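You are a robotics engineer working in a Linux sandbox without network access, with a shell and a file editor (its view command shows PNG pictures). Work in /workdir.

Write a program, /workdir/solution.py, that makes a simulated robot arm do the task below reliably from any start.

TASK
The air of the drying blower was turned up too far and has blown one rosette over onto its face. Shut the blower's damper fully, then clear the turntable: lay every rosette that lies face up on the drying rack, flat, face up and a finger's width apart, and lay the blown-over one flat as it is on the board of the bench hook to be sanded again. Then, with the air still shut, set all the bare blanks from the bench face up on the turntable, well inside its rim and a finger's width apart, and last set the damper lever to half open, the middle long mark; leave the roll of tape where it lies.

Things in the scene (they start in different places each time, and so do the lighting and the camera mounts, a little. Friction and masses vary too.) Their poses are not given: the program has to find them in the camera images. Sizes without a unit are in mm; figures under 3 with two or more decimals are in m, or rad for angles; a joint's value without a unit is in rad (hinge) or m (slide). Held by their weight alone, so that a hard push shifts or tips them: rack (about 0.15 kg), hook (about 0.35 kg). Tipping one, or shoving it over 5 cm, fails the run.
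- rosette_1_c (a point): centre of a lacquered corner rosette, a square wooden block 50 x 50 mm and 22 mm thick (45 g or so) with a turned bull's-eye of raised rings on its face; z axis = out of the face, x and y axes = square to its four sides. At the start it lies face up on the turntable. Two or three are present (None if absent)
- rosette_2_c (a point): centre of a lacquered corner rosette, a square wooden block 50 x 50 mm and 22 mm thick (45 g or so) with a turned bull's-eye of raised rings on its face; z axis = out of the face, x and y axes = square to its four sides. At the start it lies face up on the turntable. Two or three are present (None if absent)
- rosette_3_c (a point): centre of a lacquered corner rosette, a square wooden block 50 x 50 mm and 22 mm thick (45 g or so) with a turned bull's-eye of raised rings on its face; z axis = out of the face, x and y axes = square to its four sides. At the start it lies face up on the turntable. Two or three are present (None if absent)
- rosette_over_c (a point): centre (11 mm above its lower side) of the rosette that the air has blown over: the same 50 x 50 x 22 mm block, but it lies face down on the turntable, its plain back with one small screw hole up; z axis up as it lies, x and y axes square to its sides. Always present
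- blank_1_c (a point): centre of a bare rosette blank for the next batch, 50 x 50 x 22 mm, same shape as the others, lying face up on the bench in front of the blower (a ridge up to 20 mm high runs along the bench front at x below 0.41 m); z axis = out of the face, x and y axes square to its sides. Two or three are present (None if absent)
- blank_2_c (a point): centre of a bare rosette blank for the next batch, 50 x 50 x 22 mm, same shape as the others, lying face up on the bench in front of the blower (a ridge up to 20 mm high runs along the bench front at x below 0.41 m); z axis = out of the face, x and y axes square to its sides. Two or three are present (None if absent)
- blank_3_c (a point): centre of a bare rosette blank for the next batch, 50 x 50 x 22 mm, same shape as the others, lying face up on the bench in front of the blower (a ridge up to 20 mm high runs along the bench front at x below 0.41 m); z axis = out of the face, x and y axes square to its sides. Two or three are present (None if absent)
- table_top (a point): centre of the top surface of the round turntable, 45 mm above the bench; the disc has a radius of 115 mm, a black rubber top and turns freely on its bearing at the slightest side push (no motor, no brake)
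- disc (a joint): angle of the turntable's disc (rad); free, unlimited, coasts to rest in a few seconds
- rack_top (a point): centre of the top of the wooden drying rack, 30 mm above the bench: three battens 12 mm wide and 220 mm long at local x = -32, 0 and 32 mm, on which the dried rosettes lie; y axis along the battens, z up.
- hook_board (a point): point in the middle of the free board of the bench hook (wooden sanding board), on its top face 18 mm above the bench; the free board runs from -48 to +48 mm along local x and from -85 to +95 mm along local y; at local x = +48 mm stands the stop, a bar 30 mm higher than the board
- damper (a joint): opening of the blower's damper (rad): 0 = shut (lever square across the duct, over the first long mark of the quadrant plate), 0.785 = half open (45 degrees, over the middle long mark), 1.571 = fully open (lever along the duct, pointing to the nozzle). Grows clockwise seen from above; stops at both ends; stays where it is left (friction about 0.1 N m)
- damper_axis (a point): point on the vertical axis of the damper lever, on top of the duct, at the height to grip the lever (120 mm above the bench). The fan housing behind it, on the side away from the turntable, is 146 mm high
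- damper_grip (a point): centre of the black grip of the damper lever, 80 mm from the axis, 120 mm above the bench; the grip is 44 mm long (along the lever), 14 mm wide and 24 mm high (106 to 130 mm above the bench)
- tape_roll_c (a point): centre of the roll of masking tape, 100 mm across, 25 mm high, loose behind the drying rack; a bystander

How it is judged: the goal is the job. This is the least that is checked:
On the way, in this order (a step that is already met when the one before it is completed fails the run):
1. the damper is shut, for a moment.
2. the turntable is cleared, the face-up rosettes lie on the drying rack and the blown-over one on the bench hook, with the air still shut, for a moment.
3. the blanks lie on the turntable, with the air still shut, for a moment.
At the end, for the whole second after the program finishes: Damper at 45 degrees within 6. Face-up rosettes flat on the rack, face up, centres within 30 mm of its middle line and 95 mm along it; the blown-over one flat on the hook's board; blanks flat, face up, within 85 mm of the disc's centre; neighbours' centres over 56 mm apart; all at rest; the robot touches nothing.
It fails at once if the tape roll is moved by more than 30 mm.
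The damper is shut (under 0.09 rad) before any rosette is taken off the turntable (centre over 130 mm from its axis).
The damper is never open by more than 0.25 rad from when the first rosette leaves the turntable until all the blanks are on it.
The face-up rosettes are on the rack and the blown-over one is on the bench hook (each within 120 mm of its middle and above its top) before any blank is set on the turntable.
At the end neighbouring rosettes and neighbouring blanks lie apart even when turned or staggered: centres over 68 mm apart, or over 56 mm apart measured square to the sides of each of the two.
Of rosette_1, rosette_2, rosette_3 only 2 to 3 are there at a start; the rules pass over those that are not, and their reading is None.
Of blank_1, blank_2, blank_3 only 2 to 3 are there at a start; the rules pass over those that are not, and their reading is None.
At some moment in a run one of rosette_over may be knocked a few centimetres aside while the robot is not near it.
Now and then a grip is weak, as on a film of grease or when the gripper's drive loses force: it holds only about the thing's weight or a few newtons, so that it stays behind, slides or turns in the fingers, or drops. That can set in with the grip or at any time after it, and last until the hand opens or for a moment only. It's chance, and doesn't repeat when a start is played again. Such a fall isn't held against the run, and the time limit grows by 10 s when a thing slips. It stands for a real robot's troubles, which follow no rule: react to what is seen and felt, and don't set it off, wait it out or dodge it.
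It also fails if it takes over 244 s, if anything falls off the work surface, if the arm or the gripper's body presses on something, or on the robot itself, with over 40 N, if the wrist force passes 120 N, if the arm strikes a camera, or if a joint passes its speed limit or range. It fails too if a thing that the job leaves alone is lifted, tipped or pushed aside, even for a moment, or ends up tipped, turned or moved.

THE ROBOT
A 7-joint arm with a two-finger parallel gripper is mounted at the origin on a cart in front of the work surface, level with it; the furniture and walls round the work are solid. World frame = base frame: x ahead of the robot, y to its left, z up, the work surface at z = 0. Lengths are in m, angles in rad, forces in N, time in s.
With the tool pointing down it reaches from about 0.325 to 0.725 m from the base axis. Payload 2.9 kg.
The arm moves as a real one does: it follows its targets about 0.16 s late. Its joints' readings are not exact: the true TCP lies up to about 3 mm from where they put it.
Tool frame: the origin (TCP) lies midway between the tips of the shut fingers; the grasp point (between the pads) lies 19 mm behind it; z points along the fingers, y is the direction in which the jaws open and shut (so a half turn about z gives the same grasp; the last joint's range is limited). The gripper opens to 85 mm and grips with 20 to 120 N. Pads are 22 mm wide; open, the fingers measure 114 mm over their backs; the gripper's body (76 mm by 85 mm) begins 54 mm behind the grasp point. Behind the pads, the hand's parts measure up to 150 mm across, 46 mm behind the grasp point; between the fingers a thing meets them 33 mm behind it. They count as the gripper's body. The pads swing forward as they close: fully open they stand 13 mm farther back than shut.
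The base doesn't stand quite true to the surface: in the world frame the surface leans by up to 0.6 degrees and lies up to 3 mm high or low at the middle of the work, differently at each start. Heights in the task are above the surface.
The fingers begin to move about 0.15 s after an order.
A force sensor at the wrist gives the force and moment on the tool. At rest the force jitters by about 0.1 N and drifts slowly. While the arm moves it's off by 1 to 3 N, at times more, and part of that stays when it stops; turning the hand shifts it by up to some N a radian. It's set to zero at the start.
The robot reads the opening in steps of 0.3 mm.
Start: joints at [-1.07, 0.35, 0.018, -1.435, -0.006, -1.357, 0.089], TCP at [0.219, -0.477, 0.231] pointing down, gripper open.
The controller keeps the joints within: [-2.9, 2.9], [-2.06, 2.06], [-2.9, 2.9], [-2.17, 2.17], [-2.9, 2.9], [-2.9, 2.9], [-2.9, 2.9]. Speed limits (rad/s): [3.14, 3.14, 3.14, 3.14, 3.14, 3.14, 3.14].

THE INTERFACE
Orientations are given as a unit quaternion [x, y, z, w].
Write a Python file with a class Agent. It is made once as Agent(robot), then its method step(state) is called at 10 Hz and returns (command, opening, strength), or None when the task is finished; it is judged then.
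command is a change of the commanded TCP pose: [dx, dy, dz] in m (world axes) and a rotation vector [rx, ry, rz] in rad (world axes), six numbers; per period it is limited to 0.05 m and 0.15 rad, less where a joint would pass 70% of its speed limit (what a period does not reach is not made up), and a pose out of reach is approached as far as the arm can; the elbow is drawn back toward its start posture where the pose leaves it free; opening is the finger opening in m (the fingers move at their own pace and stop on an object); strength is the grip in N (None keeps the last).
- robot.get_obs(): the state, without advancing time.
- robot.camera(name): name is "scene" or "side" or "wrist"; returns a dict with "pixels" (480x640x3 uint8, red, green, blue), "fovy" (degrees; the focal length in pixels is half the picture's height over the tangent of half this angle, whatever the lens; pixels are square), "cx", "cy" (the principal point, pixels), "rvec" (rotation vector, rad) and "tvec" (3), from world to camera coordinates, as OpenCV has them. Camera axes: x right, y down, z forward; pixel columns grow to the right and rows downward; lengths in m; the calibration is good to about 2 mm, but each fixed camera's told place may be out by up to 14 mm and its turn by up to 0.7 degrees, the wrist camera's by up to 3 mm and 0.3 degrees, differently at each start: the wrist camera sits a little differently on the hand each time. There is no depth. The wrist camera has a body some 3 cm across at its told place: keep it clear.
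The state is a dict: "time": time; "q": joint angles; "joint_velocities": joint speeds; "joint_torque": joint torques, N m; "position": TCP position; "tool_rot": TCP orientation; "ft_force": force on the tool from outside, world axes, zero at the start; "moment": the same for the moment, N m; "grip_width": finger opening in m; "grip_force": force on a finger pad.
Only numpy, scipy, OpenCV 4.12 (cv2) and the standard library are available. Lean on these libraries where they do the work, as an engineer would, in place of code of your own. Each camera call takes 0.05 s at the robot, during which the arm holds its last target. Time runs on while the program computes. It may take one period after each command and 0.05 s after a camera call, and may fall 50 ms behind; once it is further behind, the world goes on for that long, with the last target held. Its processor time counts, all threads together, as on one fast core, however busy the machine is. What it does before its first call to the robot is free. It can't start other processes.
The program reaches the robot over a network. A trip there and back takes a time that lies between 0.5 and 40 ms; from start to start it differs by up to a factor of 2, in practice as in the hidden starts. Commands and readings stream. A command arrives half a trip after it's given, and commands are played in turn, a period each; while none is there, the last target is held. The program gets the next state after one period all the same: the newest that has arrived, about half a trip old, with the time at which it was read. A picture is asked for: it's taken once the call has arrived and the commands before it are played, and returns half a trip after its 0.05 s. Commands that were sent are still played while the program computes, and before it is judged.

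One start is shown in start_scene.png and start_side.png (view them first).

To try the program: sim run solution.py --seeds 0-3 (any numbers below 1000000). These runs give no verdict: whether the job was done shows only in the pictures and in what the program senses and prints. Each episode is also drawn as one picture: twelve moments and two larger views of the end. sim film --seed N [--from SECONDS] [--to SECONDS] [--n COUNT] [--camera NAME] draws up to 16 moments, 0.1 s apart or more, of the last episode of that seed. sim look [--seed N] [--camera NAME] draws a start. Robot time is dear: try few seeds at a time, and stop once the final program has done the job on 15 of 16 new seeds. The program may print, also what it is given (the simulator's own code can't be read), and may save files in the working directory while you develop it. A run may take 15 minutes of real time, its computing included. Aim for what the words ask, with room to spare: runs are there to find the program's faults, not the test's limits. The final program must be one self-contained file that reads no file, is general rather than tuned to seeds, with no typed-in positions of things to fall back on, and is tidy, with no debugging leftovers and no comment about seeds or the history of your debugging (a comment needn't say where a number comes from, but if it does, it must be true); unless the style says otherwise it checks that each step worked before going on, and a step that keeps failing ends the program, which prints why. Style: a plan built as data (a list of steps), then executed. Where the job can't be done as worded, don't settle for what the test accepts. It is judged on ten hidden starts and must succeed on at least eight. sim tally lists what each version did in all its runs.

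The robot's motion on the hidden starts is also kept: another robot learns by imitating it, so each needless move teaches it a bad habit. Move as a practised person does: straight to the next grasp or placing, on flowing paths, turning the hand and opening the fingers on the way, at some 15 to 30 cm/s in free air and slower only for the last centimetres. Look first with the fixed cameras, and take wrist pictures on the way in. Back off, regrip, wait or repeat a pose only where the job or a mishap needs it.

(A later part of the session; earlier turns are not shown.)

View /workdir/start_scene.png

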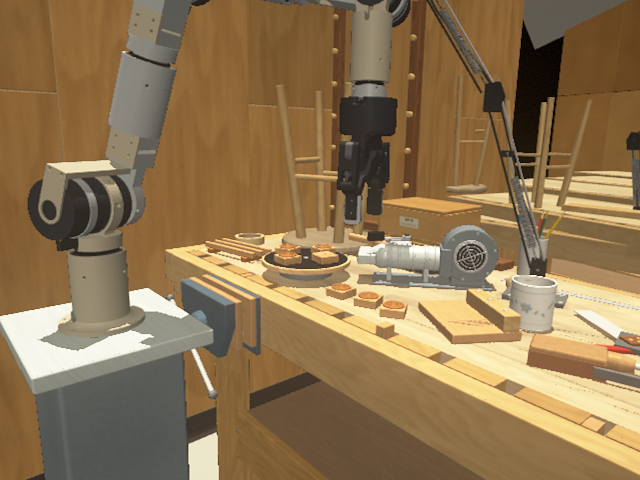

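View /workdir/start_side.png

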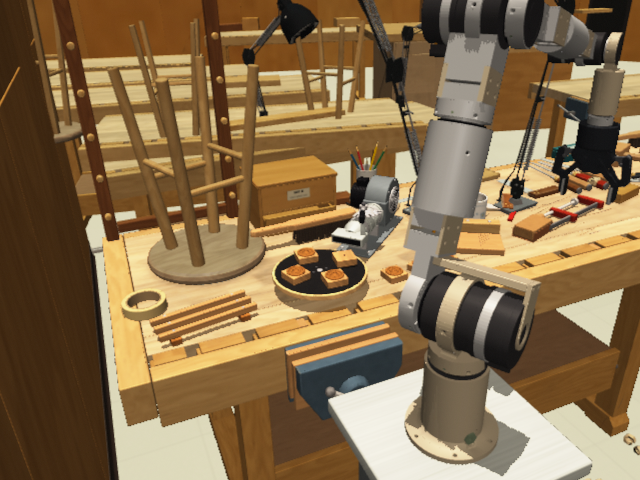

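```bash
cd /workdir && wc -l solution.py && sed -n 1,480p solution.py
```

```bash
cd /workdir && sed -n 480,1100p solution.py
```

```bash
cd /workdir && cat ed.py dev.py inj.py summ.py t12.py multi.py sheet.py; ls; ls runs2; sim tally
```

```text
1005 solution.py
"""Shut the damper, clear the turntable, load the blanks, set the damper half open.

The fixed cameras give the rough layout. Wrist pictures taken on the way in give exact
poses, by fitting each thing's outline to the edges in the picture. A pose is
(x, y, z, yaw); a block's z is that of the surface it lies on.
"""
from collections import deque, namedtuple
from dataclasses import dataclass
from itertools import product
from operator import itemgetter

import cv2
import numpy as np
from scipy.optimize import linear_sum_assignment
from scipy.spatial.transform import Rotation

cv2.setNumThreads(1)

Step = namedtuple("Step", "title action arguments")
PLAN = [
    Step("find the things on the bench", "survey", ()),
    Step("shut the damper", "set_damper", (0.0,)),
    Step("see what lies on the turntable", "see_turntable", ()),
    Step("lay the face-up rosettes on the rack", "transfer", ("rosette",)),
    Step("lay the blown-over rosette on the bench hook", "transfer", ("over",)),
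    Step("make sure that the turntable is clear", "check_turntable", ()),
    Step("set the blanks on the turntable", "transfer", ("blank",)),
    Step("make sure that no blank is left", "check_bench", ()),
    Step("make sure that the rosette lies on the bench hook", "check_hook", ()),
    Step("set the damper half open", "set_damper", (np.pi / 4,)),
    Step("make sure that the rosette still lies on the bench hook", "check_hook", ()),
]
TRIES = 8

# The robot.
PERIOD = 0.1
START = (0.219, -0.477, 0.231)
FAST, NEAR, SLOW, CREEP = 0.27, 0.17, 0.12, 0.012     # m/s
TURN_RATE = 1.3                                       # rad/s
GRIP = 40                                             # N
EASY_YAW = np.radians(-70)                            # hand's heading that suits most of the job
YAW_RANGE = np.radians([-160, 20])                    # keeps the wrist camera off the back of the bench
GRASP_HEIGHT = 0.0035                                 # TCP above the surface a block lies on
HOVER = 0.055                                         # the last stretch is straight down from here
CARRY_Z = 0.098                                       # clears blocks on the turntable
HIGH_Z = 0.165                                        # clears the blower
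LOOK_Z = 0.19
REACH_X, REACH_Y = (0.38, 0.66), 0.56                 # the part of the bench that the hand can work on

# The things.
SIDE, THICK, SHOULDER = 0.050, 0.022, 0.018           # a block; its rings stand above the shoulder
DISC_Z, DISC_RADIUS, RACK_Z, HOOK_Z = 0.045, 0.115, 0.030, 0.018
LEVER_Z, LEVER_ARM, PLATE_DROP = 0.118, 0.080, 0.015
LEVER_WIDTH, LEVER_PLAY = 0.014, 0.0008               # the fingers hold the grip loosely, so that it does not bind
RIDGE_X, RIDGE_Z = 0.41, 0.020

# Places, in the frame of the rack or of the group of blanks. On the rack each rosette bridges two battens.
RACK_SLOTS = [(-0.016, 0.072), (-0.016, 0.0), (-0.016, -0.072)]
DISC_SLOTS = [(0.037, -0.028), (0.0, 0.050), (-0.037, -0.028)]
MOST = {"rosette": 3, "over": 1, "blank": 3}


first = itemgetter(0)


class Mishap(Exception):
    """Something did not go as it should; the step is taken up again."""


class Impasse(Exception):
    """The job cannot be finished."""


def unit(angle):
    return np.array([np.cos(angle), np.sin(angle)])


def bearing(v):
    return np.arctan2(v[1], v[0])


def turned(xy, angle):
    c, s = unit(angle)
    return np.asarray(xy) @ np.array([[c, s], [-s, c]])


def wrap(angle, period=2 * np.pi):
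    return (angle + period / 2) % period - period / 2


def apart(a, b):
    return np.hypot(a[0] - b[0], a[1] - b[1])


def shifted(pose, xy=(0, 0), z=0.0, yaw=0.0):
    """The pose moved within its own frame."""
    return pose + np.r_[turned(xy, pose[3]), z, yaw]


class Box(namedtuple("Box", "top half radius", defaults=[0.0])):
    """An upright box: the pose of its top's centre, its half sizes, and a radius added all round."""

    def distance(self, points):
        """Level distance of points from it, negative inside."""
        d = np.abs(turned(points[..., :2] - self.top[:2], -self.top[3])) - self.half
        return np.linalg.norm(np.maximum(d, 0), axis=-1) + np.minimum(d.max(axis=-1), 0) - self.radius


def fan(centre, half, step):
    """Angles round `centre` (rad), out to `half` degrees either way."""
    return centre + np.radians(np.arange(-half, half + step / 2, step))


# ---------------------------------------------------------------------------------------------
# Outlines: rows of (x, y, z, direction of the edge's normal) in a thing's own frame.

def line(a, b, z, step):
    a, b = np.array(a), np.array(b)
    n = max(2, int(apart(a, b) / step))
    xy = a + np.outer((np.arange(n) + 0.5) / n, b - a)
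    return np.column_stack([xy, np.full(n, z), np.full(n, bearing(b - a) - np.pi / 2)])


def rectangle(x, y, half_x, half_y, z, step):
    corners = np.array([(-1, -1), (1, -1), (1, 1), (-1, 1)]) * (half_x, half_y) + (x, y)
    return np.vstack([line(corners[i - 1], corners[i], z, step) for i in range(4)])


def bar(x0, x1, half_width, step):
    return np.vstack([line((x0, y), (x1, y), 0, step) for y in (-half_width, half_width)])


def circle(radius, z, n):
    angles = np.arange(n) * 2 * np.pi / n
    return np.column_stack([radius * unit(angles).T, np.full(n, z), angles])


def posed(outline, pose):
    points = np.column_stack([turned(outline[:, :2], pose[3]), outline[:, 2]]) + pose[:3]
    return points, outline[:, 3] + pose[3]


def quadrant_mark(degrees):
    mark = bar(0.041, 0.052, 0.0013, 0.002) if degrees % 45 == 0 else bar(0.047, 0.052, 0.0008, 0.002)
    return np.column_stack(posed(mark, np.array([0, 0, 0, -np.radians(degrees)])))


DISC = circle(0.1084, 0, 72)
RACK = np.vstack([rectangle(x, 0, 0.006, 0.110, 0, 0.012) for x in (-0.032, 0, 0.032)]
                 + [line((x - 0.008, y), (x + 0.008, y), -0.011, 0.004)
                    for x in (-0.016, 0.016) for y in (-0.088, -0.068, 0.068, 0.088)])
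HOOK = np.vstack([line((-0.0475, -0.084), (-0.0475, 0.094), 0, 0.006), line((-0.048, 0.094), (0.083, 0.094), 0, 0.006),
                  line((-0.048, -0.084), (0.048, -0.084), 0, 0.006), line((0.048, -0.084), (0.048, 0.074), 0, 0.012),
                  rectangle(0.0635, -0.005, 0.0155, 0.079, 0.030, 0.010)])
SCREWS = np.vstack([circle(0.0045, 0.031, 8) + (0.064, y, 0, 0) for y in (-0.056, 0.004, 0.055)])
HUB = np.vstack([circle(0.006, 0.002, 12), circle(0.0105, -0.002, 14)[1:]])
LEVER = np.vstack([HUB, bar(0.014, 0.056, 0.0048, 0.005), bar(0.061, 0.097, 0.007, 0.003),
                   line((0.101, -0.004), (0.101, 0.004), 0, 0.003)])
QUADRANT = np.vstack([quadrant_mark(degrees) for degrees in range(0, 91, 15)]
                     + [circle(0.0545, 0, 72)[-18:], HUB + (0, 0, PLATE_DROP, 0)])
RINGS = circle(0.0223, 0.0195, 24)
BLOCK = {"up": np.vstack([rectangle(0, 0, 0.0248, 0.0248, SHOULDER, 0.004), RINGS]),
         "down": np.vstack([rectangle(0, 0, 0.0248, 0.0248, THICK, 0.004), circle(0.0025, THICK, 8)])}
FOOT = {"up": rectangle(0, 0, 0.0248, 0.0248, 0, 0.004),
        "down": rectangle(0, 0, 0.0248, 0.0248, THICK - SHOULDER, 0.004)}


# ---------------------------------------------------------------------------------------------
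# Seeing.

class View:
    """One picture with its calibration."""

    # Log RGB to brightness, redness and yellowness; shadows hardly change the last two.
    MIX = np.float32([[1 / 3, 1 / 3, 1 / 3], [3, -3, 0], [0, 3, -3]])

    def __init__(self, shot):
        f = shot["pixels"].shape[0] / 2 / np.tan(np.radians(shot["fovy"]) / 2)
        rotation = Rotation.from_rotvec(shot["rvec"]).as_matrix()
        self.eye = -rotation.T @ shot["tvec"]
        self.matrix = np.array([[f, 0, shot["cx"]], [0, f, shot["cy"]], [0, 0, 1]]) @ rotation
        self.rgb = cv2.GaussianBlur(shot["pixels"].astype(np.float32) + 8, (3, 3), 0.6)

    def project(self, points):
        p = (points - self.eye) @ self.matrix.T
        return p[..., :2] / p[..., 2:]

    def shows(self, points, last_row=480):
        u, v = self.project(points).T
        return (u > 2) & (u < 637) & (v > 2) & (v < last_row - 3)

    def slide(self, points, z):
        """The points moved along their lines of sight to height z."""
        ray = points - self.eye
        return self.eye + ray * ((z - self.eye[2]) / ray[..., 2])[..., None]

    def sample(self, points):
        return cv2.remap(self.rgb, self.project(points).astype(np.float32), None, cv2.INTER_LINEAR,
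                         borderMode=cv2.BORDER_REPLICATE)

    def from_above(self, centre, half, res):
        """A map of the level plane through `centre` (columns x, rows y) and where its first cell lies."""
        n = np.ceil(np.broadcast_to(half, 2) / res).astype(int)
        corner = np.r_[centre[:2] - n * res, centre[2]]
        homography = self.matrix @ np.column_stack([[res, 0, 0], [0, res, 0], corner - self.eye])
        image = cv2.warpPerspective(self.rgb, homography, tuple(2 * n + 1), borderMode=cv2.BORDER_REPLICATE,
                                    flags=cv2.INTER_LINEAR | cv2.WARP_INVERSE_MAP)
        return cv2.transform(cv2.log(image), self.MIX), corner


def search(view, outline, centre, span, yaws, res, faint=0.15, shading=1.0):
    """Score (1 at best) and pose at which the outline lies best along edges.

    `faint` edges count half; `shading` weighs changes of brightness, such as shadows, against those of colour.
    """
    shapes = []
    for yaw in yaws:
        points, normals = posed(outline, np.r_[centre[:3], yaw])
        shapes.append((np.rint((view.slide(points, centre[2]) - centre[:3])[:, :2] / res).astype(int), normals))
    m = max(np.abs(cells).max() for cells, _ in shapes)
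    n = np.ceil(np.broadcast_to(span, 2) / res).astype(int)
    image, _ = view.from_above(centre, (n + m - 0.5) * res, res)
    gx, gy = (cv2.Sobel(image, cv2.CV_32F, *order, scale=0.25) for order in ((1, 0), (0, 1)))
    xx, yy, xy = (cv2.transform(a * b, np.array([[shading ** 2, 1, 1]])) for a, b in ((gx, gx), (gy, gy), (gx, gy)))
    doubled_angle = np.stack([xx - yy, 2 * xy]) / (xx + yy + faint ** 2)
    windows = np.lib.stride_tricks.sliding_window_view(doubled_angle, tuple(2 * n[::-1] + 1), axis=(1, 2))
    found = []
    for yaw, (cells, normals) in zip(yaws, shapes):
        weights = np.float32(unit(2 * normals) / len(cells))
        _, score, _, at = cv2.minMaxLoc(np.tensordot(weights, windows[:, cells[:, 1] + m, cells[:, 0] + m], 2))
        found.append((score, np.r_[centre[:2] + (at - n) * res, centre[2], yaw]))
    return max(found, key=first)


def refine(view, outline, pose, reaches=(0.003, 0.0015), give=0.005):
    """Robust fit of the outline to the strongest edges within each reach; z may `give` about that much."""
    pose, z = pose.copy(), pose[2]
    prior = 1e-3 * np.diag([1, 1, 1 / give, 1])
    for reach in reaches:
        points, normals = posed(outline, pose)
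        n, arm, ray = unit(normals).T, points - pose[:3], points - view.eye
        across = np.pad(n, ((0, 0), (0, 1)))[:, None]
        offsets = np.linspace(-reach, reach, 21)
        outer, inner = (view.sample(points[:, None] + (offsets[:, None] + d) * across) for d in (5e-4, -5e-4))
        slope = np.linalg.norm(outer - inner, axis=2) / outer.mean(axis=(1, 2))[:, None]
        gap = offsets[np.argmax(slope * (1 - 0.5 * (offsets / reach) ** 2), axis=1)]
        good = (np.abs(gap) < reach) & (slope.max(axis=1) > 0.06)
        jacobian = np.column_stack([n, -np.sum(n * ray[:, :2], axis=1) / ray[:, 2],
                                    arm[:, 0] * n[:, 1] - arm[:, 1] * n[:, 0]])
        change = np.zeros(4)
        for scale in (3e-3, 2e-3, 1e-3, 6e-4, 6e-4):
            w = good / np.hypot(1, (gap - jacobian @ change) / scale)
            change = np.linalg.lstsq(np.vstack([jacobian * w[:, None], prior]),
                                     np.r_[gap * w, prior[:, 2] * (z - pose[2])], rcond=None)[0]
        pose += change
    return pose


def locate(view, outline, guess, span, yaws, res, least, last_row=310, faint=0.15, **fit):
    """Exact pose of an outline near `guess` in a wrist picture, or None. The fingers begin at `last_row`."""
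    shown = outline[view.shows(posed(outline, guess)[0], last_row)]
    if len(shown) < 0.35 * len(outline):
        return None
    score, pose = search(view, shown, guess, span, yaws, res, faint)
    return refine(view, shown, pose, **fit) if score > least else None


def kernels(res, core, inner, outer):
    """Masks of a disc and of a ring round it."""
    n = int(outer / res)
    r = np.hypot(*np.mgrid[-n:n + 1, -n:n + 1]) * res
    return np.uint8(r < core), np.uint8((r > inner) & (r < outer))


def mean_over(image, mask):
    return cv2.filter2D(image, -1, mask / mask.sum())


def peaks(view, strength, least, corner, res):
    """The local maxima of a map that lie within the picture, as points, strongest first."""
    top = (strength > least) & (strength == cv2.dilate(strength, np.ones((15, 15))))
    rows, columns = np.nonzero(np.pad(top[8:-8, 8:-8], 8))
    points = corner + res * np.column_stack([columns, rows, 0 * rows])[np.argsort(-strength[rows, columns])]
    return points[view.shows(points)]


def bulls_eyes(view, centre, half):
    """Round orange patches at the height of `centre`."""
    image, corner = view.from_above(centre, half + 0.02, 0.002)
    warmth = image[..., 1] + image[..., 2]
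    core, ring = kernels(0.002, 0.017, 0.025, 0.030)
    contrast = cv2.erode(cv2.blur(warmth, (3, 3)), core) - mean_over(warmth, ring)
    return peaks(view, (contrast > 0.45) * mean_over(warmth, kernels(0.002, 0.022, 0, 0.022)[0]), 0, corner, 0.002)


def screw_holes(view, centre, half):
    """Small dark dots in wood at the height of `centre`."""
    image, corner = view.from_above(centre, half + 0.008, 0.001)
    brightness, redness, yellowness = cv2.split(image)
    core, ring = kernels(0.001, 0.0015, 0.005, 0.008)
    wooden = cv2.blur(redness + yellowness, (17, 17)) > 0.7
    return peaks(view, wooden * (cv2.erode(brightness, ring) - mean_over(brightness, core)), 0.1, corner, 0.001)


def find_lever(view, centre, half, yaws):
    """Pose of the damper lever (a dark nut, a bright bar and a black grip), or None."""
    image, corner = view.from_above(centre, half, 0.001)
    core, ring = kernels(0.001, 0.005, 0.007, 0.010)
    brightness = image[..., 0].copy()
    contrast = mean_over(brightness, ring) - cv2.dilate(brightness, core)
    fits = [(0.35, None)]
    for nut in peaks(view, contrast, 0.1, corner, 0.001)[:8]:
        score, pose = search(view, LEVER, nut, 0.004, yaws, 0.002, 0.25)
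        bright, dark = (np.log(view.sample(posed(bar(*span, 0.002, 0.004), pose)[0][None])).mean()
                        for span in ((0.014, 0.05), (0.064, 0.094)))
        fits.append((score * np.clip(bright - dark, 0, 1), pose))
    return max(fits, key=first)[1]


def block_outline(view, face, pose):
    """A block's upper edges, and the lower edges of the sides that face the camera."""
    points, normals = posed(FOOT[face], pose)
    to_eye = view.eye - points
    return np.vstack([BLOCK[face], FOOT[face][np.sum(to_eye[:, :2] * unit(normals).T, axis=1) > 0.1 * to_eye[:, 2]]])


def find_blocks(view, centre, half, surfaces, least=0.45):
    """(face, pose) of the blocks within about `half` of `centre` that lie on one of the surfaces (boxes)."""
    fits = []
    for face, spots in (("up", bulls_eyes), ("down", screw_holes)):
        top = np.array([0, 0, BLOCK[face][0, 2]])
        for spot in spots(view, centre[:3] + top, half)[:8]:
            for surface in surfaces:
                guess = view.slide(spot, surface.top[2] + top[2]) - top
                if surface.distance(guess) > 0.005:
                    continue
                score, pose = search(view, BLOCK[face], guess, 0.0045, fan(0, 45, 5), 0.0015)
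                if score > least and (face == "down" or search(view, RINGS, pose, 0, [0], 0.0015)[0] > 0.3):
                    fits.append((score, face, pose))
    found = []
    for _, face, pose in sorted(fits, key=lambda fit: -fit[0]):
        if all(apart(pose, other) > 0.03 for _, other in found):
            found.append((face, refine(view, block_outline(view, face, pose), pose, (0.0025, 0.0012), 0.002)))
    return found


def centre_height(lean):
    """Height of a block's centre above its lowest edge when it is tipped by this angle."""
    return (SIDE * abs(np.sin(lean)) + THICK * abs(np.cos(lean))) / 2


def tipped_outline(view, pose, lean):
    """The edges that the camera sees of a block tipped about its y axis, as they appear at the height of its centre."""
    centre = pose[:3] + (0, 0, centre_height(lean))
    axes = Rotation.from_euler("ZY", [pose[3], lean]).as_matrix().T * [[SIDE / 2], [SIDE / 2], [SHOULDER / 2]]
    edges = []
    for k in range(3):
        for u, v in product((axes[k - 1], -axes[k - 1]), (axes[k - 2], -axes[k - 2])):
            if any(normal @ (view.eye - centre - normal) > 0.12 * np.linalg.norm(normal) * view.eye[2] for normal in (u, v)):
                a, b = (view.slide(centre + u + v + end, centre[2]) - centre for end in (axes[k], -axes[k]))
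                edges.append(line(a[:2], b[:2], 0, 0.004))
    return np.vstack(edges), centre


def find_tipped_block(view, spot, surfaces, taken):
    """(lean, pose) of a block near `spot` that leans on something or stands on edge, or None."""
    def fit(lean, pose, span):
        outline, centre = tipped_outline(view, pose, lean)
        score, at = search(view, outline, centre, span, [0], 0.002, 0.2, 0.6)
        return score, lean, np.r_[at[:2], pose[2:]]

    fits = []
    for xy in spot[:2] + 0.06 * np.array(list(product((-1, 0, 1), repeat=2))):
        z = max(s.top[2] for s in surfaces[:2] if s.distance(xy) < 0)
        for lean, half_turn in ((0.45, 180), (0.8, 180), (np.pi / 2, 90)):
            fits.append(max((fit(lean, np.r_[xy, z, yaw], 0.032) for yaw in fan(0, half_turn, 15)[1:]), key=first))
    best = (0.0, None, None)
    for found in sorted((f for f in fits if all(apart(f[2], p) > 0.03 for p in taken)), key=first)[-6:]:
        for step in (0.12, 0.06, 0.03):
            _, lean, pose = found
            found = max((fit(min(lean + a, np.pi / 2), shifted(pose, yaw=b), 0.006)
                         for a, b in product((-step, 0, step), repeat=2)), key=first)
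        if DBG is not None: DBG.append(found)
        best = max(best, found, key=first)
    return best[1:] if best[0] > 0.5 else None
DBG=None


# ---------------------------------------------------------------------------------------------
# Moving.

def attitude(pose):
    return Rotation.from_euler("ZX", [pose[3], np.pi])


class Arm:
    """An aim point runs along straight legs; the hand follows a moving average of it, which rounds the corners.

    The methods that take time are generators that yield one command per period.
    """

    SMOOTHING = np.array([1, 2, 2, 2, 1]) / 8

    def __init__(self, state):
        self.state = state
        self.aim = np.r_[START, self.pose[3]]
        self.sent = self.aim.copy()
        self.trail = deque([self.aim.copy()] * len(self.SMOOTHING), len(self.SMOOTHING))
        self.opening = 0.085
        self.holding = False

    @property
    def pose(self):
        heading = Rotation.from_quat(self.state["tool_rot"]).apply([1, 0, 0])
        return np.r_[self.state["position"], EASY_YAW + wrap(bearing(heading) - EASY_YAW)]

    @property
    def force(self):
        return np.array(self.state["ft_force"])

    def tick(self, count=1):
        for _ in range(count):
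            self.trail.append(self.aim.copy())
            pose = self.SMOOTHING @ np.array(self.trail)
            command = np.r_[pose[:3] - self.sent[:3], (attitude(pose) * attitude(self.sent).inv()).as_rotvec()]
            self.sent = pose
            yield command, self.opening, GRIP
            if self.holding and self.state["grip_width"] < SIDE - 0.008:
                raise Mishap("the block slipped out of the fingers")

    def stop_at(self, pose):
        self.aim = pose.copy()
        self.trail.extend([pose.copy()] * len(self.SMOOTHING))

    def leg(self, goal, speed):
        """Aim points, a period apart, from the present one to the goal."""
        move = goal - self.aim
        duration = max(np.linalg.norm(move[:3]) / speed, abs(move[3]) / TURN_RATE)
        return np.linspace(self.aim, goal, max(1, int(np.ceil(duration / PERIOD - 0.2))) + 1)[1:]

    def follow(self, path):
        for point in path:
            self.aim = point
            yield from self.tick()

    def glide(self, goal, speed):
        """Returns when the aim point arrives, with the hand still under way."""
        yield from self.follow(self.leg(goal, speed))

    def lower(self, goal, limit=10):
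        """Down to the goal, slower at the end. False if the hand met something on the way."""
        free = self.force[2]
        for height, speed in ((0.015, SLOW), (0, SLOW / 2), (0, 0), (0, 0), (0, 0), (0, 0)):
            for point in self.leg(shifted(goal, z=height), speed) if speed else [goal]:
                yield from self.follow([point])
                if self.force[2] - free > limit:
                    self.stop_at(self.pose)
                    return False
        return True

    def feel(self, path, along, limit):
        """Creep along the path until the force along `along` has risen by `limit`; whether it has."""
        free = self.force @ along
        for point in [*path, path[-1], path[-1]]:
            self.stop_at(point)
            yield from self.tick()
            if self.force @ along - free > limit:
                self.stop_at((self.pose + point) / 2)
                return True
        return False

    def close(self, opening=0.0):
        """Close the fingers; returns the width at which they stopped."""
        self.opening = opening
        yield from self.tick(2)
        for _ in range(15):
            before = self.state["grip_width"]
            yield from self.tick()
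            if abs(self.state["grip_width"] - before) < 0.0007:
                break
```

```text
                break
        return self.state["grip_width"]

    def release(self, opening):
        self.holding, self.opening = False, opening
        held = self.state["grip_width"]
        for _ in range(8):
            yield from self.tick()
            if self.state["grip_width"] > min(held + 0.003, opening - 0.002):
                break


def hand_points(opening):
    """Points round the lower edges of the fingers, knuckles and wrist camera: (x ahead, y left, height above TCP)."""
    parts = [rectangle(0, side * (opening / 2 + 0.0075), 0.011, 0.0075, 0.003, 0.004) for side in (-1, 1)]
    parts += [rectangle(0, 0, 0.018, opening / 2 + 0.022, 0.035, 0.01), rectangle(0, 0, 0.038, 0.075, 0.060, 0.015),
              circle(0.018, 0.122, 10) + (0.081, 0.019, 0, 0)]
    return np.vstack(parts)


def clearance(hand, opening, boxes):
    """Least level distance from the parts of the hand to the boxes that reach up to them."""
    points, _ = posed(hand_points(opening), hand)
    return min(box.distance(points[points[:, 2] < box.top[2] + 0.004]).min(initial=np.inf) for box in boxes)


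# ---------------------------------------------------------------------------------------------
# The job.

@dataclass(eq=False)
class Block:
    kind: str               # "rosette", "over" or "blank"
    face: str               # "up" or "down", as it lies
    pose: np.ndarray
    slot: int | None = None
    done: bool = False
    lost: bool = False


def proper_face(kind):
    return "down" if kind == "over" else "up"


class Agent:
    def __init__(self, robot):
        self.robot = robot
        self.arm = None
        self.script = self.execute(PLAN)
        self.blocks = []
        self.disc = self.rack = self.hook = self.blower = None
        self.quadrant = self.lever = None       # both at the damper's axis; the quadrant's yaw is that of "shut"
        self.group = None                       # frame of the group of blanks on the turntable
        self.first_glimpse = []                 # the blanks, as the scene camera showed them at the start
        self.correction = {}                    # per fixed camera: from where it puts things to where they are

    def step(self, state):
        self.arm = self.arm or Arm(state)
        self.arm.state = state
        return next(self.script, None)

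    def execute(self, plan):
        for step in plan:
            try:
                yield from self.carry_out(step)
            except Impasse as impasse:
                print(f"Stopped: could not {step.title}: {impasse}.")
                return
        yield from self.arm.tick(4)
        print("Done.")

    def carry_out(self, step):
        for _ in range(TRIES):
            try:
                return (yield from getattr(self, step.action)(*step.arguments))
            except Mishap as mishap:
                print(f"{self.arm.state['time']:.1f} s, {step.title}: {mishap}")
                yield from self.back_off()
        raise Impasse(f"it failed {TRIES} times")

    def look(self, camera="wrist"):
        view = View(self.robot.camera(camera))
        view.eye += self.correction.get(camera, 0)
        return view

    def sight(self, read, what):
        """What `read` makes of a wrist picture taken under way or, failing that, of one taken at rest."""
        for wait in (0, 6):
            yield from self.arm.tick(wait)
            result = read(self.look())
            if result is not None:
                return result
        raise Mishap(f"{what} is not to be seen")

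    # Ways.

    def back_off(self):
        """After a mishap: come to rest, let go and rise."""
        arm = self.arm
        arm.holding = False
        arm.aim = arm.sent.copy()
        yield from arm.release(max(0.066, arm.opening))
        yield from self.rise()

    def rise(self):
        aim = self.arm.aim
        if aim[2] < CARRY_Z:
            yield from self.arm.glide(np.r_[aim[:2], CARRY_Z, aim[3]], NEAR)

    def travel(self, goal):
        """Through free air to the goal: round the front of the blower or, from or to a place close by, over it."""
        arm, axis = self.arm, self.quadrant[:2]
        radius = min(0.195, apart(arm.aim, axis), apart(goal, axis))
        if radius < 0.17:
            if arm.aim[2] < HIGH_Z and apart(arm.aim, axis) < 0.17:
                yield from arm.glide(np.r_[arm.aim[:2], HIGH_Z, arm.aim[3]], NEAR)
            goal = np.r_[goal[:2], max(goal[2], HIGH_Z), goal[3]]
        path = arm.leg(goal, FAST)
        for point in path:
            if radius >= 0.17 and apart(point, axis) < radius and point[2] < HIGH_Z:
                point[:2] = axis + radius * unit(bearing(point[:2] - axis))
            elif radius < 0.17 and apart(point, axis) < 0.2:
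                point[2] = max(point[2], HIGH_Z)
        yield from arm.follow(path)

    def approach(self, hand, arc):
        """Swing in to just above the hand pose, from `arc` higher up."""
        hover = shifted(hand, z=HOVER)
        if apart(self.arm.aim, hover) > 0.08:
            back = 0.035 * unit(bearing(self.arm.aim - hover))
            yield from self.travel(np.r_[hover[:2] + back, max(hover[2] + arc, CARRY_Z), hover[3]])
        yield from self.arm.glide(hover, NEAR)

    # The first look.

    def survey(self):
        """The turntable, the blower beside it, the bench hook on the blower's side and the rack on the other."""
        scene, side = self.look("scene"), self.look("side")

        def find(name, view, outline, z, y0, y1, yaws, res, *edges):
            centre = np.array([np.mean(REACH_X), (y0 + y1) / 2, z])
            score, pose = search(view, outline, centre, (np.ptp(REACH_X) / 2, abs(y1 - y0) / 2), yaws, res, *edges)
            if score < 0.15:
                raise Mishap(f"the fixed cameras do not show the {name}")
            return pose

        self.disc = find("turntable", side, DISC, DISC_Z, -REACH_Y, REACH_Y, [0], 0.004, 0.5)
        grey = True
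        for view in (scene, side):
            image, corner = view.from_above(shifted(self.disc, z=0.03), 0.3, 0.005)
            warmth = image[..., 1] + image[..., 2]
            grey = grey & (warmth < np.percentile(warmth, 5) + 0.45) & (image[..., 0] > 4.3)
        xy = corner[:2] + 0.005 * np.argwhere(grey)[:, ::-1]
        xy = xy[np.abs(np.linalg.norm(xy - self.disc[:2], axis=1) - 0.2) < 0.07]
        if len(xy) < 50:
            raise Mishap("the fixed cameras do not show the blower beside the turntable")
        self.blower = np.median(xy, axis=0)
        y, way = self.disc[1], np.sign(self.blower[1] - self.disc[1])
        self.rack = find("rack", side, RACK, RACK_Z, y - way * 0.2, -way * REACH_Y, fan(0, 36, 3), 0.003, 0.2, 0.5)
        self.hook = find("bench hook", scene, HOOK, HOOK_Z, self.blower[1] + way * 0.1, way * REACH_Y,
                         fan(way * np.pi / 4, 45, 3), 0.003, 0.15, 0.5)
        self.first_glimpse = self.glimpse_blanks(scene)
        yield from self.arm.tick()

    def glimpse_blanks(self, scene):
        """Bull's-eyes that the scene camera shows on the bench between the turntable and the bench hook."""
        points = bulls_eyes(scene, np.r_[(self.disc + self.hook)[:2] / 2, SHOULDER], 0.16)
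        return [p for p in points if p[0] > RIDGE_X and apart(p, self.disc) > DISC_RADIUS]

    # The damper.

    def damper_angle(self):
        return wrap(self.quadrant[3] - self.lever[3])

    def on_lever(self, angle):
        """Hand pose on the lever's grip at this opening of the damper, the camera towards the axis."""
        along = self.quadrant[3] - angle
        return np.r_[self.quadrant[:2] + LEVER_ARM * unit(along), self.lever[2] - 0.006, wrap(along + np.pi)]

    def spot_lever(self, view):
        """A first idea of the lever, and of the quadrant from the duct's pointing at the turntable."""
        to_nozzle = bearing(self.disc[:2] - self.blower)
        lever = find_lever(view, np.r_[self.blower - 0.05 * unit(to_nozzle), LEVER_Z], 0.1, fan(to_nozzle + np.pi / 4, 66, 3))
        if lever is not None:
            self.lever = refine(view, LEVER, lever, give=0.0005)
            self.quadrant = np.r_[shifted(self.lever, z=-PLATE_DROP)[:3], bearing(self.disc - lever) + np.pi / 2]
        return lever

    def read_damper(self, view):
        """The damper's opening, from the lever's direction against the quadrant's marks; None if they do not show."""
        score, quadrant = max((search(view, QUADRANT, shifted(self.quadrant, z=z), 0.01, fan(self.quadrant[3], 10, 1),
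                                      0.0008, 0.3) for z in (-0.004, 0, 0.004)), key=first)
        if score < 0.3:
            return None
        quadrant = refine(view, QUADRANT, quadrant, (0.0012, 0.001), 0.003)
        axis = shifted(quadrant, z=PLATE_DROP)
        _, lever = search(view, LEVER, axis, 0, fan(quadrant[3] - np.pi / 4, 50, 2), 0.001, 0.25)
        score, lever = search(view, LEVER, axis, 0, fan(lever[3], 2, 0.4), 0.0007, 0.25)
        if score < 0.15:
            return None
        self.quadrant, self.lever = quadrant, lever
        return self.damper_angle()

    def first_approach(self):
        """Head for the blower, seeing the blanks on the way, and find the lever."""
        arm = self.arm
        heading = bearing(self.blower - self.disc[:2])
        path = arm.leg(np.r_[self.blower - 0.02 * unit(heading), LOOK_Z + 0.02, wrap(heading + 0.3)], FAST)
        yield from arm.follow(path[:-5])
        view = self.look()
        yield from arm.follow(path[-5:-3])
        self.see_blanks(view)
        yield from arm.follow(path[-3:])
        yield from self.sight(self.spot_lever, "the damper lever")

    def set_damper(self, target):
        arm = self.arm
        if self.lever is None:
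            yield from self.first_approach()
        arm.opening = 0.045
        yield from self.approach(self.on_lever(self.damper_angle()), 0.01)
        angle = yield from self.sight(self.read_damper, "the damper's quadrant")
        yield from self.line_up(self.on_lever(angle))
        if not (yield from arm.lower(self.on_lever(angle))):
            raise Mishap("the fingers met something above the lever")
        yield from arm.close(LEVER_WIDTH + 2 * LEVER_PLAY)
        if target > 0:
            yield from self.swing(angle, target + np.sign(target - angle) * LEVER_PLAY / LEVER_ARM)
        else:
            yield from self.swing(angle, 0.01)
            to_stop = [self.on_lever(a) for a in np.arange(0, -0.11, -0.014)]
            yield from arm.feel(to_stop, np.r_[unit(self.quadrant[3] - np.pi / 2), 0], 3)
        yield from arm.release(0.045)
        yield from arm.glide(shifted(arm.aim, z=HOVER), NEAR)
        angle = yield from self.sight(self.read_damper, "the damper's quadrant")
        if abs(angle - target) > np.radians(3.5):
            raise Mishap(f"the damper stands at {np.degrees(angle):.0f} degrees")

    def swing(self, start, end):
        count = int(abs(end - start) / 0.09) + 1
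        yield from self.arm.follow([self.on_lever(a) for a in np.linspace(start, end, count + 1)[1:]])
        yield from self.arm.tick(6)

    # Keeping track of the blocks.

    def waiting(self, kind):
        return [b for b in self.blocks if b.kind == kind and not b.done]

    def done(self, kind):
        return [b for b in self.blocks if b.kind == kind and b.done]

    def known(self):
        return [b for b in self.blocks if not b.lost]

    def on_disc(self, pose):
        return apart(pose, self.disc) < DISC_RADIUS

    def spun(self, pose, angle):
        """Where a pose on the turntable gets to when that turns by the angle."""
        return np.r_[self.disc[:2] + turned(pose[:2] - self.disc[:2], angle), pose[2], pose[3] + angle]

    def follow_turntable(self, found):
        """Turn everything known to lie on the turntable by the angle that explains most of the finds."""
        riders = [b for b in self.known() if self.on_disc(b.pose)]
        pairs = [(b.pose, pose) for b in riders for face, pose in found if face == b.face]

        def merit(angle):
            return sum(apart(self.spun(old, angle), new) < 0.006 and abs(wrap(old[3] + angle - new[3], np.pi / 2)) < 0.1
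                       for old, new in pairs) - 0.1 * abs(angle)

        angle = max([0, *(wrap(bearing(new - self.disc) - bearing(old - self.disc)) for old, new in pairs)], key=merit)
        for block in riders:
            block.pose = self.spun(block.pose, angle)
        if self.group is not None:
            self.group = self.spun(self.group, angle)

    def update(self, found):
        """Give known blocks the poses found; returns the blocks seen and the finds that fit none."""
        self.follow_turntable(found)
        known = self.known()
        cost = np.array([[min(1, apart(b.pose, pose) / (0.09 if b.kind == "over" else 0.03) + (face != b.face))
                          for face, pose in found] for b in known]).reshape(len(known), len(found))
        matches = {j: known[i] for i, j in zip(*linear_sum_assignment(cost)) if cost[i, j] < 1}
        for j, block in matches.items():
            block.pose = found[j][1]
            block.done = block.done and self.in_place(block, 0.011)
        return list(matches.values()), [find for j, find in enumerate(found) if j not in matches]

    def in_place(self, block, tolerance):
        goal = self.place_for(block)
        if block.kind == "over":
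            off = turned(block.pose[:2] - goal[:2], -goal[3])
            return np.all(np.abs(off) < (0.025, 0.055)) and abs(block.pose[2] - goal[2]) < 0.012
        return apart(block.pose, goal) < tolerance and abs(wrap(block.pose[3] - goal[3], np.pi / 2)) < 20 * tolerance

    def see_near(self, view, pose, half=0.1):
        """Update the blocks round a pose, adding any missed on the turntable so far; returns the known ones seen."""
        seen, new = self.update(find_blocks(view, pose, half, self.surfaces()))
        if self.group is None and not any(b.lost for b in self.blocks):
            self.add_from_turntable(new)
        return seen

    def add_from_turntable(self, found):
        for face, pose in found:
            kind = "rosette" if face == "up" else "over"
            if self.on_disc(pose) and sum(b.kind == kind for b in self.blocks) < MOST[kind]:
                self.blocks.append(Block(kind, face, pose))

    def see_blanks(self, view):
        """List the blanks. They also tell how far off the scene camera is, and so where the bench hook stands."""
        _, new = self.update(find_blocks(view, np.r_[(self.disc + self.hook)[:2] / 2, 0], 0.17, self.surfaces()[:1]))
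        self.blocks += [Block("blank", face, pose) for face, pose in new
                        if face == "up" and apart(pose, self.disc) > DISC_RADIUS + 0.02]
        blanks = [b.pose[:3] + (0, 0, SHOULDER) for b in self.waiting("blank")]
        if "scene" not in self.correction and len(blanks) == len(self.first_glimpse) > 0:
            self.correction["scene"] = np.mean(blanks, axis=0) - np.mean(self.first_glimpse, axis=0)
            self.hook[:3] += self.correction["scene"]

    def read_disc(self, view):
        """Find the turntable and list what lies on it."""
        disc = locate(view, DISC, self.disc, 0.05, [0], 0.002, 0.35, faint=0.5, reaches=(0.008, 0.002))
        if disc is None:
            return None
        if "side" not in self.correction:
            self.correction["side"] = (disc - self.disc)[:3]
            self.rack[:3] += self.correction["side"]
            rack = locate(view, RACK, self.rack, 0.07, fan(self.rack[3], 8, 2), 0.002, 0.45, 400, give=0.0003)
            self.rack = self.rack if rack is None else rack
        self.disc = disc
        self.blocks = [b for b in self.blocks if not self.on_disc(b.pose)]
        self.add_from_turntable(find_blocks(view, disc, DISC_RADIUS, self.surfaces()[1:2]))
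        return disc

    def see_turntable(self):
        yaw = np.clip(self.arm.aim[3], EASY_YAW - 0.6, EASY_YAW + 0.6)
        self.arm.opening = 0.085
        yield from self.rise()
        yield from self.travel(np.r_[self.disc[:2] - 0.04 * unit(yaw), LOOK_Z, yaw])
        yield from self.arm.tick(2)
        yield from self.sight(self.read_disc, "the turntable")

    def look_from(self, point, z):
        """Bring the hand to rest above a point."""
        arm = self.arm
        arm.opening = 0.085
        yield from self.rise()
        yield from self.travel(np.r_[point[:2], max(z, CARRY_Z), np.clip(arm.aim[3], *YAW_RANGE)])
        yield from arm.tick(4)

    def hunt(self, block):
        """Find a block that is not where it should be, near where it was last known."""
        for xy, z in (((0, 0), block.pose[2] + 0.09), ((0, 0.08), 0.21), ((0, -0.08), 0.21)):
            spot = block.pose[:2] + xy
            yield from self.look_from(spot, z)
            _, new = self.update(find_blocks(self.look(), np.r_[spot, RACK_Z], 0.15, self.surfaces(), 0.42))
            if new:
                block.face, block.pose = min(new, key=lambda find: apart(find[1], block.pose))
                block.lost = False
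                if block.face != proper_face(block.kind):
                    raise Impasse("a block has fallen on its other side, and this program cannot turn it back")
                return
        raise Mishap("a block is lost")

    def surfaces(self):
        """The bench, the turntable, the rack and the board of the bench hook."""
        return [Box(np.r_[self.disc[:2], self.disc[2] - DISC_Z, 0], 1.0), Box(self.disc, 0.0, DISC_RADIUS),
                Box(self.rack, (0.042, 0.110)), Box(shifted(self.hook, (0.018, 0.005)), (0.066, 0.090))]

    # Picking and placing.

    def obstacles(self, but):
        duct = np.r_[self.quadrant[:2], 0, self.quadrant[3] - np.pi / 2]
        return ([Box(shifted(b.pose, z=THICK), SIDE / 2) for b in self.known() if b is not but]
                + [box._replace(top=shifted(box.top, z=-0.005)) for box in self.surfaces()[1:]]
                + [Box(np.array([RIDGE_X - 0.03, 0, RIDGE_Z, 0]), (0.03, 1)),
                   Box(shifted(self.hook, (0.063, -0.005), 0.030), (0.015, 0.080)),     # the hook's stop
                   Box(shifted(self.hook, (0.150, 0), 0.090), (0.060, 0.100)),          # whatever stands behind it
                   Box(shifted(duct, z=0.100), (0.122, 0.042)),
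                   Box(shifted(duct, (-0.16, 0), 0.146), (0.08, 0.06)),                 # the fan housing
                   Box(shifted(self.lever, (0.05, 0), 0.010), (0.052, 0.008))])

    def best_grasp(self, blocks):
        """(block, hand pose, opening) with room for the fingers and the least way and turning."""
        aim, options = self.arm.aim, []
        for block in blocks:
            boxes = self.obstacles(block)
            for quarter in range(4):
                yaw = EASY_YAW + wrap(block.pose[3] + quarter * np.pi / 2 - EASY_YAW)
                if not YAW_RANGE[0] <= yaw <= YAW_RANGE[1]:
                    continue
                hand = np.r_[block.pose[:2], block.pose[2] + GRASP_HEIGHT, yaw]
                opening = 0.070
                room = clearance(hand, opening, boxes)
                squeeze = np.clip(0.006 - room, 0, 0.005)
                cost = (400 * max(0.006 - room, 0) + abs(yaw - aim[3]) + abs(yaw - EASY_YAW) + 3 * apart(hand, aim))
                options.append((cost, block, hand, opening - 2 * squeeze))
        return min(options, key=first)[1:]

    def pick(self, blocks):
        arm = self.arm
        block, hand, arm.opening = self.best_grasp(blocks)
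        yield from self.rise()
        yield from self.approach(hand, 0.035)
        for looks in range(20):
            before = block.pose
            try:
                yield from self.sight(lambda view: block in self.see_near(view, before) or None, "the block")
            except Mishap:
                block.lost = True
                raise
            _, hand, arm.opening = self.best_grasp([block])
            if apart(before, block.pose) < (0.003 if looks else 0.008):
                break
            # The block has moved, and the turntable may still be coasting.
            yield from arm.tick(5) if looks else arm.glide(shifted(hand, z=HOVER), SLOW)
        yield from self.line_up(hand)
        if not (yield from arm.lower(hand)):
            raise Mishap("the fingers met something on the way down")
        width = yield from arm.close()
        if abs(width - SIDE) > 0.004:
            raise Mishap(f"the fingers closed to {1000 * width:.0f} mm")
        arm.holding = True
        return block

    def line_up(self, hand):
        """Take up the last picture's correction while there is still height to spare."""
        arm = self.arm
        if apart(hand, arm.aim) > 0.008 or abs(hand[3] - arm.aim[3]) > 0.15:
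            yield from arm.glide(shifted(hand, z=HOVER - 0.004), NEAR)
        yield from arm.glide(shifted(hand, z=HOVER - 0.012), SLOW)

    def place_for(self, block):
        """Where the block belongs; the yaw is the hand's."""
        if block.kind == "over":
            return shifted(self.hook, (0.003, 0.005))
        if block.slot is None:
            block.slot = min({0, 1, 2} - {b.slot for b in self.blocks if b.kind == block.kind}, default=None)
        if block.slot is None:
            raise Mishap("there are more blocks than places")
        if block.kind == "rosette":
            return shifted(self.rack, RACK_SLOTS[block.slot], yaw=-np.pi / 2)
        if self.group is None:
            self.group = np.r_[self.disc[:3], np.clip(self.arm.aim[3], EASY_YAW - 0.7, EASY_YAW + 0.3)]
        goal = shifted(self.group, DISC_SLOTS[block.slot])
        return np.r_[goal[:3], EASY_YAW + wrap(goal[3] - EASY_YAW, np.pi)]

    def see_destination(self, kind):
        """Take a close look, where one is needed, at what a block of this kind is laid on."""
        if kind == "rosette" and not self.done(kind):
            self.rack = yield from self.sight(lambda view: locate(
                view, RACK, self.rack, 0.07, fan(self.rack[3], 10, 2), 0.002, 0.5, 260, give=0.002), "the rack")
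        elif kind == "over":
            self.hook = yield from self.sight(lambda view: locate(
                view, np.vstack([HOOK, SCREWS]), self.hook, 0.05, fan(self.hook[3], 10, 2), 0.002, 0.4, 260, give=0.001),
                "the bench hook")
        elif kind == "blank" and self.done(kind):
            yield from self.arm.tick(2)
            self.see_near(self.look(), self.disc, 0.08)

    def place(self, block):
        arm = self.arm
        block.lost = True
        try:
            yield from self.rise()
            yield from self.approach(shifted(self.place_for(block), z=GRASP_HEIGHT), 0.015)
            yield from self.see_destination(block.kind)
            goal = self.place_for(block)
            hand = shifted(goal, z=GRASP_HEIGHT)
            yield from self.line_up(hand)
            if (yield from arm.lower(shifted(hand, z=0.003), 5)):
                yield from arm.feel(arm.leg(shifted(hand, z=-0.007), CREEP), np.array([0, 0, 1]), 2)
        finally:
            if apart(arm.pose, block.pose) > 0.02:
                block.pose = np.r_[arm.pose[:2], DISC_Z, 0]
        yield from arm.release(0.062)
        yield from self.rise()
        found = find_blocks(self.look(), goal, 0.02, [Box(goal, 0.015)], 0.35)
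        if not found or found[0][0] != block.face:
            raise Mishap("the block does not lie where it was put")
        block.pose, block.lost = found[0][1], False
        if not self.in_place(block, 0.007):
            raise Mishap("the block lies askew")
        block.done = True

    def transfer(self, kind):
        if kind == "over" and not any(b.kind == kind for b in self.blocks):
            self.blocks.append(Block(kind, "down", self.disc.copy(), lost=True))
        while blocks := self.waiting(kind):
            blocks = [b for b in blocks if b.slot is not None] or blocks
            for block in blocks:
                if block.lost:
                    yield from self.hunt(block)
            block = yield from self.pick(blocks)
            yield from self.place(block)

    # Checks with the fixed cameras. The hand goes to look only if they show something amiss.

    def check_turntable(self):
        image, _ = self.look("side").from_above(self.disc, 0.092, 0.002)
        inside, _ = kernels(0.002, 0.092, 0, 0.002 * (len(image) // 2 + 0.5))
        woodiness = image.sum(axis=2)
        woodiness[inside == 0] = np.inf
        standing_out = woodiness - cv2.erode(cv2.blur(np.minimum(woodiness, 20), (9, 9)), np.ones((35, 35)))
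        if np.mean(standing_out[inside > 0] > 1.5) > 0.03:
            yield from self.see_turntable()
        yield from self.transfer("rosette")
        yield from self.transfer("over")

    def check_bench(self):
        for point in self.glimpse_blanks(self.look("scene")):
            if len(self.done("blank")) < MOST["blank"]:
                yield from self.look_from(point, LOOK_Z)
                self.see_blanks(self.look())
        yield from self.transfer("blank")

    def check_hook(self):
        block, = self.done("over") or self.waiting("over")
        if block.done:
            scene = self.look("scene")
            outline = block_outline(scene, "down", block.pose)
            score, pose = search(scene, outline, block.pose, 0.07, fan(block.pose[3], 45, 5), 0.002)
            if score < 0.3 or not self.in_place(Block("over", "down", pose), 0.0):
                block.lost, block.done = True, False
        if block.lost:
            yield from self.hunt(block)
            block.done = self.in_place(block, 0.0)
        yield from self.transfer("over")
```

```text
s=open('solution.py').read()
def rep(a,b):
    global s
    assert s.count(a)==1,(s.count(a),a)
    s=s.replace(a,b)
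def between(a,b,new):
    global s
    i=s.index(a); j=s.index(b,i) if b else len(s); s=s[:i]+new+s[j:]
def done(): open('solution.py','w').write(s)
import numpy as np, pickle, os, time, traceback
exec(open('/workdir/solution.py').read())
np.set_printoptions(precision=4,suppress=True,linewidth=200)
Base=Agent
class Rob:
    def __init__(s,r,a): s.r=r; s.a=a
    def camera(s,n):
        c=s.r.camera(n); s.a.shots.append(dict(c,name=n,t=s.a.arm.state['time'],st=s.a.arm.state)); return c
    def get_obs(s): return s.r.get_obs()
class Agent(Base):
    def __init__(s,r):
        s.shots=[];s.log=[];s.ev=[]
        Base.__init__(s,Rob(r,s))
    def step(s,st):
        t=time.process_time()
        try: o=Base.step(s,st)
        except Exception: print(traceback.format_exc()); o=None
        g=s.script; names=[]
        while g is not None and getattr(g,'gi_frame',None): names.append(g.gi_code.co_name); g=g.gi_yieldfrom
        s.log.append(dict(st=st,sent=s.arm.sent.copy(),aim=s.arm.aim.copy(),op=s.arm.opening,cpu=time.process_time()-t,where='/'.join(names[1:-1]),ns=len(s.shots),
            blocks=[(b.kind,b.face,b.pose.copy(),b.done,b.lost) for b in s.blocks],w={k:np.copy(getattr(s,k)) for k in('disc','rack','hook','quadrant','lever')}))
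        if o is None:
            for n in('scene','side'): s.robot.camera(n)
            os.makedirs('/workdir/runs',exist_ok=True); f='/workdir/runs/%d.pkl'%int(time.time()*10%1e7)
            pickle.dump((s.log,s.shots),open(f,'wb')); print(f,'damper',s.lever is not None and round(np.degrees(s.damper_angle()),1))
        return o
exec(open('/workdir/dev.py').read())
Dev=Agent
class Agent(Dev):
    """Test rig: lets each block fall once, somewhere along the carry."""
    def __init__(s,r):
        Dev.__init__(s,r); s.rng=np.random.default_rng(); s.dropped=set(); s.n=0; s.at=None; s.open=0
    def step(s,st):
        o=Dev.step(s,st)
        if o is None: return o
        if s.arm.holding:
            b=next((b for b in s.blocks if b.lost),None)
            if s.n==0: s.at=s.rng.integers(6,19) if id(b) not in s.dropped else -1
            s.n+=1
            if s.n==s.at: s.open=1; s.dropped.add(id(b)); print('   drop',b.kind,round(st['time'],1),st['position'])
        else: s.n=0
        if s.open>0: s.open-=1; o=(o[0],.056,o[2])
        return o
import sys
from u import *
import solution as so
np.set_printoptions(precision=1,suppress=True,linewidth=220)
for f in sys.argv[1:]:
  L,S=pickle.load(open(f,'rb')); print(f)
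  seg=[]
  for i,l in enumerate(L):
    w=l['where']; key=next((k for k in('lower','close','feel','swing','release') if k in w),'air')
    if not seg or seg[-1][0]!=key: seg.append([key,[]])
    seg[-1][1].append(l)
  out=''
  for key,ls in seg:
    F=max(np.linalg.norm(l['st']['ft_force']) for l in ls)
    out+='%s%s %.1f(%d) F%.0f'%('\n ' if key=='air' else ' | ',key,ls[0]['st']['time'],len(ls),F)
    if key in('close','release'): out+=' z%.1f w%.1f'%(ls[-1]['st']['position'][2]*1e3,ls[-1]['st']['grip_width']*1e3)
  print(out); W=L[-1]['w']
  print({k:(v*[1e3,1e3,1e3,57.3]) for k,v in W.items() if v.ndim})
  for k,fc,p,d,lo in L[-1]['blocks']:
    ref=W[{'rosette':'rack','over':'hook','blank':'disc'}[k]]; print('  ',k,fc,d,so.turned(p[:2]-ref[:2],-ref[3])*1e3,round((p[2]-ref[2])*1e3,1),round(np.degrees(so.wrap(p[3]-ref[3],np.pi/2)),1))
from u import *
from solution import *
import solution as so,time
np.set_printoptions(precision=0,suppress=True,linewidth=250)
ims=[]
for f,idx in (('2262924',(8,9,10)),('2262955',(8,9,10)),('2264254',(13,33)),('2262841',(14,))):
    L,S=pickle.load(open('runs2/%s.pkl'%f,'rb'))
    for i in idx:
        l=next(l for l in L if l['ns']>i);A=Agent(None);A.__dict__.update(l['w']);v=View(S[i]);spot=S[i]['st']['position']
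        so.DBG=[];t=time.time();r=find_tipped_block(v,spot,A.surfaces(),[b[2] for b in l['blocks'] if not b[4]])
        so.DBG.sort(key=first,reverse=True)
        print(f,i,'%.1fs'%(time.time()-t),[(round(a,2),round(b*57.3),c*[1e3,1e3,1e3,57.3]) for a,b,c in so.DBG[:4]])
        im=S[i]['pixels'].copy();o,c=tipped_outline(v,so.DBG[0][2],so.DBG[0][1])
        for u in v.project(o[:,:3]+c): cv2.circle(im,tuple(u.round().astype(int)),1,(0,255,0),-1)
        ims.append(im)
save('o.png',np.vstack([np.hstack(ims[i:i+3]) for i in (0,3,6)]))
import sys,subprocess,cv2,numpy as np,pickle
ims=[]
for a in sys.argv[1:]:
    f,ts=a.split(':'); L,S=pickle.load(open('runs/%s.pkl'%f,'rb'))
    lo,hi=map(float,ts.split('-')); idx=[i for i,c in enumerate(S) if lo<=c['t']<=hi and c['name']=='wrist']
    for i in idx:
        subprocess.run(['python3','sheet.py','runs/%s.pkl'%f,'[%d]'%i]); ims.append(cv2.imread('o.png')[:,:640])
n=3 if len(ims)<=9 else 4
while len(ims)%n: ims.append(ims[0]*0)
o=np.vstack([np.hstack(ims[i:i+n]) for i in range(0,len(ims),n)])
cv2.imwrite('o.png',cv2.resize(o,(1920,int(o.shape[0]*1920/o.shape[1])),interpolation=cv2.INTER_AREA))
import sys
from u import *
import solution as so
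L,S=pickle.load(open(sys.argv[1],'rb')); idx=range(len(S)) if len(sys.argv)<3 else eval(sys.argv[2]); ims=[]
for i in idx:
    c=S[i]; im=c['pixels'].copy(); k=next((j for j,l in enumerate(L) if l['ns']>i),len(L)-1); l=L[min(k+1,len(L)-1)]
    if c['name']=='wrist':
        ms=[(so.BLOCK[f],p) for _,f,p,_,lost in l['blocks'] if not lost]+[(m,l['w'][n]) for m,n in((so.DISC,'disc'),(so.RACK,'rack'),(so.HOOK,'hook'),(so.QUADRANT,'quadrant'),(so.LEVER,'lever')) if l['w'][n].ndim]
        for m,p in ms:
            for u in proj(c,so.posed(m,p)[0]):
                if abs(u).max()<2000: cv2.circle(im,tuple(u.round().astype(int)),1,(0,255,0),-1)
    cv2.putText(im,'%d t=%.1f'%(i,c['t']),(5,470),0,.8,(0,255,255),2); ims.append(im)
n=3 if len(ims)<=9 else 5
while len(ims)%n: ims.append(ims[0]*0)
o=np.vstack([np.hstack(ims[i:i+n]) for i in range(0,len(ims),n)])
save('o.png',cv2.resize(o,(1920,int(o.shape[0]*1920/o.shape[1])),interpolation=cv2.INTER_AREA))
cap.py
caps
dev.py
e1.py
e2.py
e3.py
e4.py
e5.py
e6.py
e7.py
ed.py
fly
fly.py
inj.py
multi.py
o.png
o2.png
per.py
pics
runs0
runs1
runs2
sheet.py
show.py
solution.py
start_scene.png
start_side.png
summ.py
survey.py
sv
t1.py
t10.py
t11.py
t12.py
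t2.py
t3.py
t4.py
t5.py
t6.py
t7.py
t8.py
t9.py
truth.pkl
u.py
weak.py
2262841.pkl
2262924.pkl
2262955.pkl
2264254.pkl
version 1, cap.py: 2 runs, on seeds 0-1; peak wrist force 1 N, highest fall 0 mm, largest shift of a thing to be left alone 0 mm
version 2, survey.py: 2 runs, on seeds 0-1; peak wrist force 4 N, highest fall 0 mm, largest shift of a thing to be left alone 0 mm
version 3, survey.py: 6 runs, on seeds 2-7; peak wrist force 3 N, highest fall 0 mm, largest shift of a thing to be left alone 0 mm
version 4, dev.py: 13 runs, on seeds 2,10-13,21,27,30,34,36-37; peak wrist force 46 N, highest fall 10 mm, largest shift of a thing to be left alone 0 mm
version 5, fly.py: 16 runs, on seeds 20-35; peak wrist force 3 N, highest fall 0 mm, largest shift of a thing to be left alone 0 mm
version 6, inj.py: 4 runs, on seeds 10,37,40-41; peak wrist force 19 N, highest fall 62 mm, largest shift of a thing to be left alone 0 mm
The program as it stands hasn't run.
```

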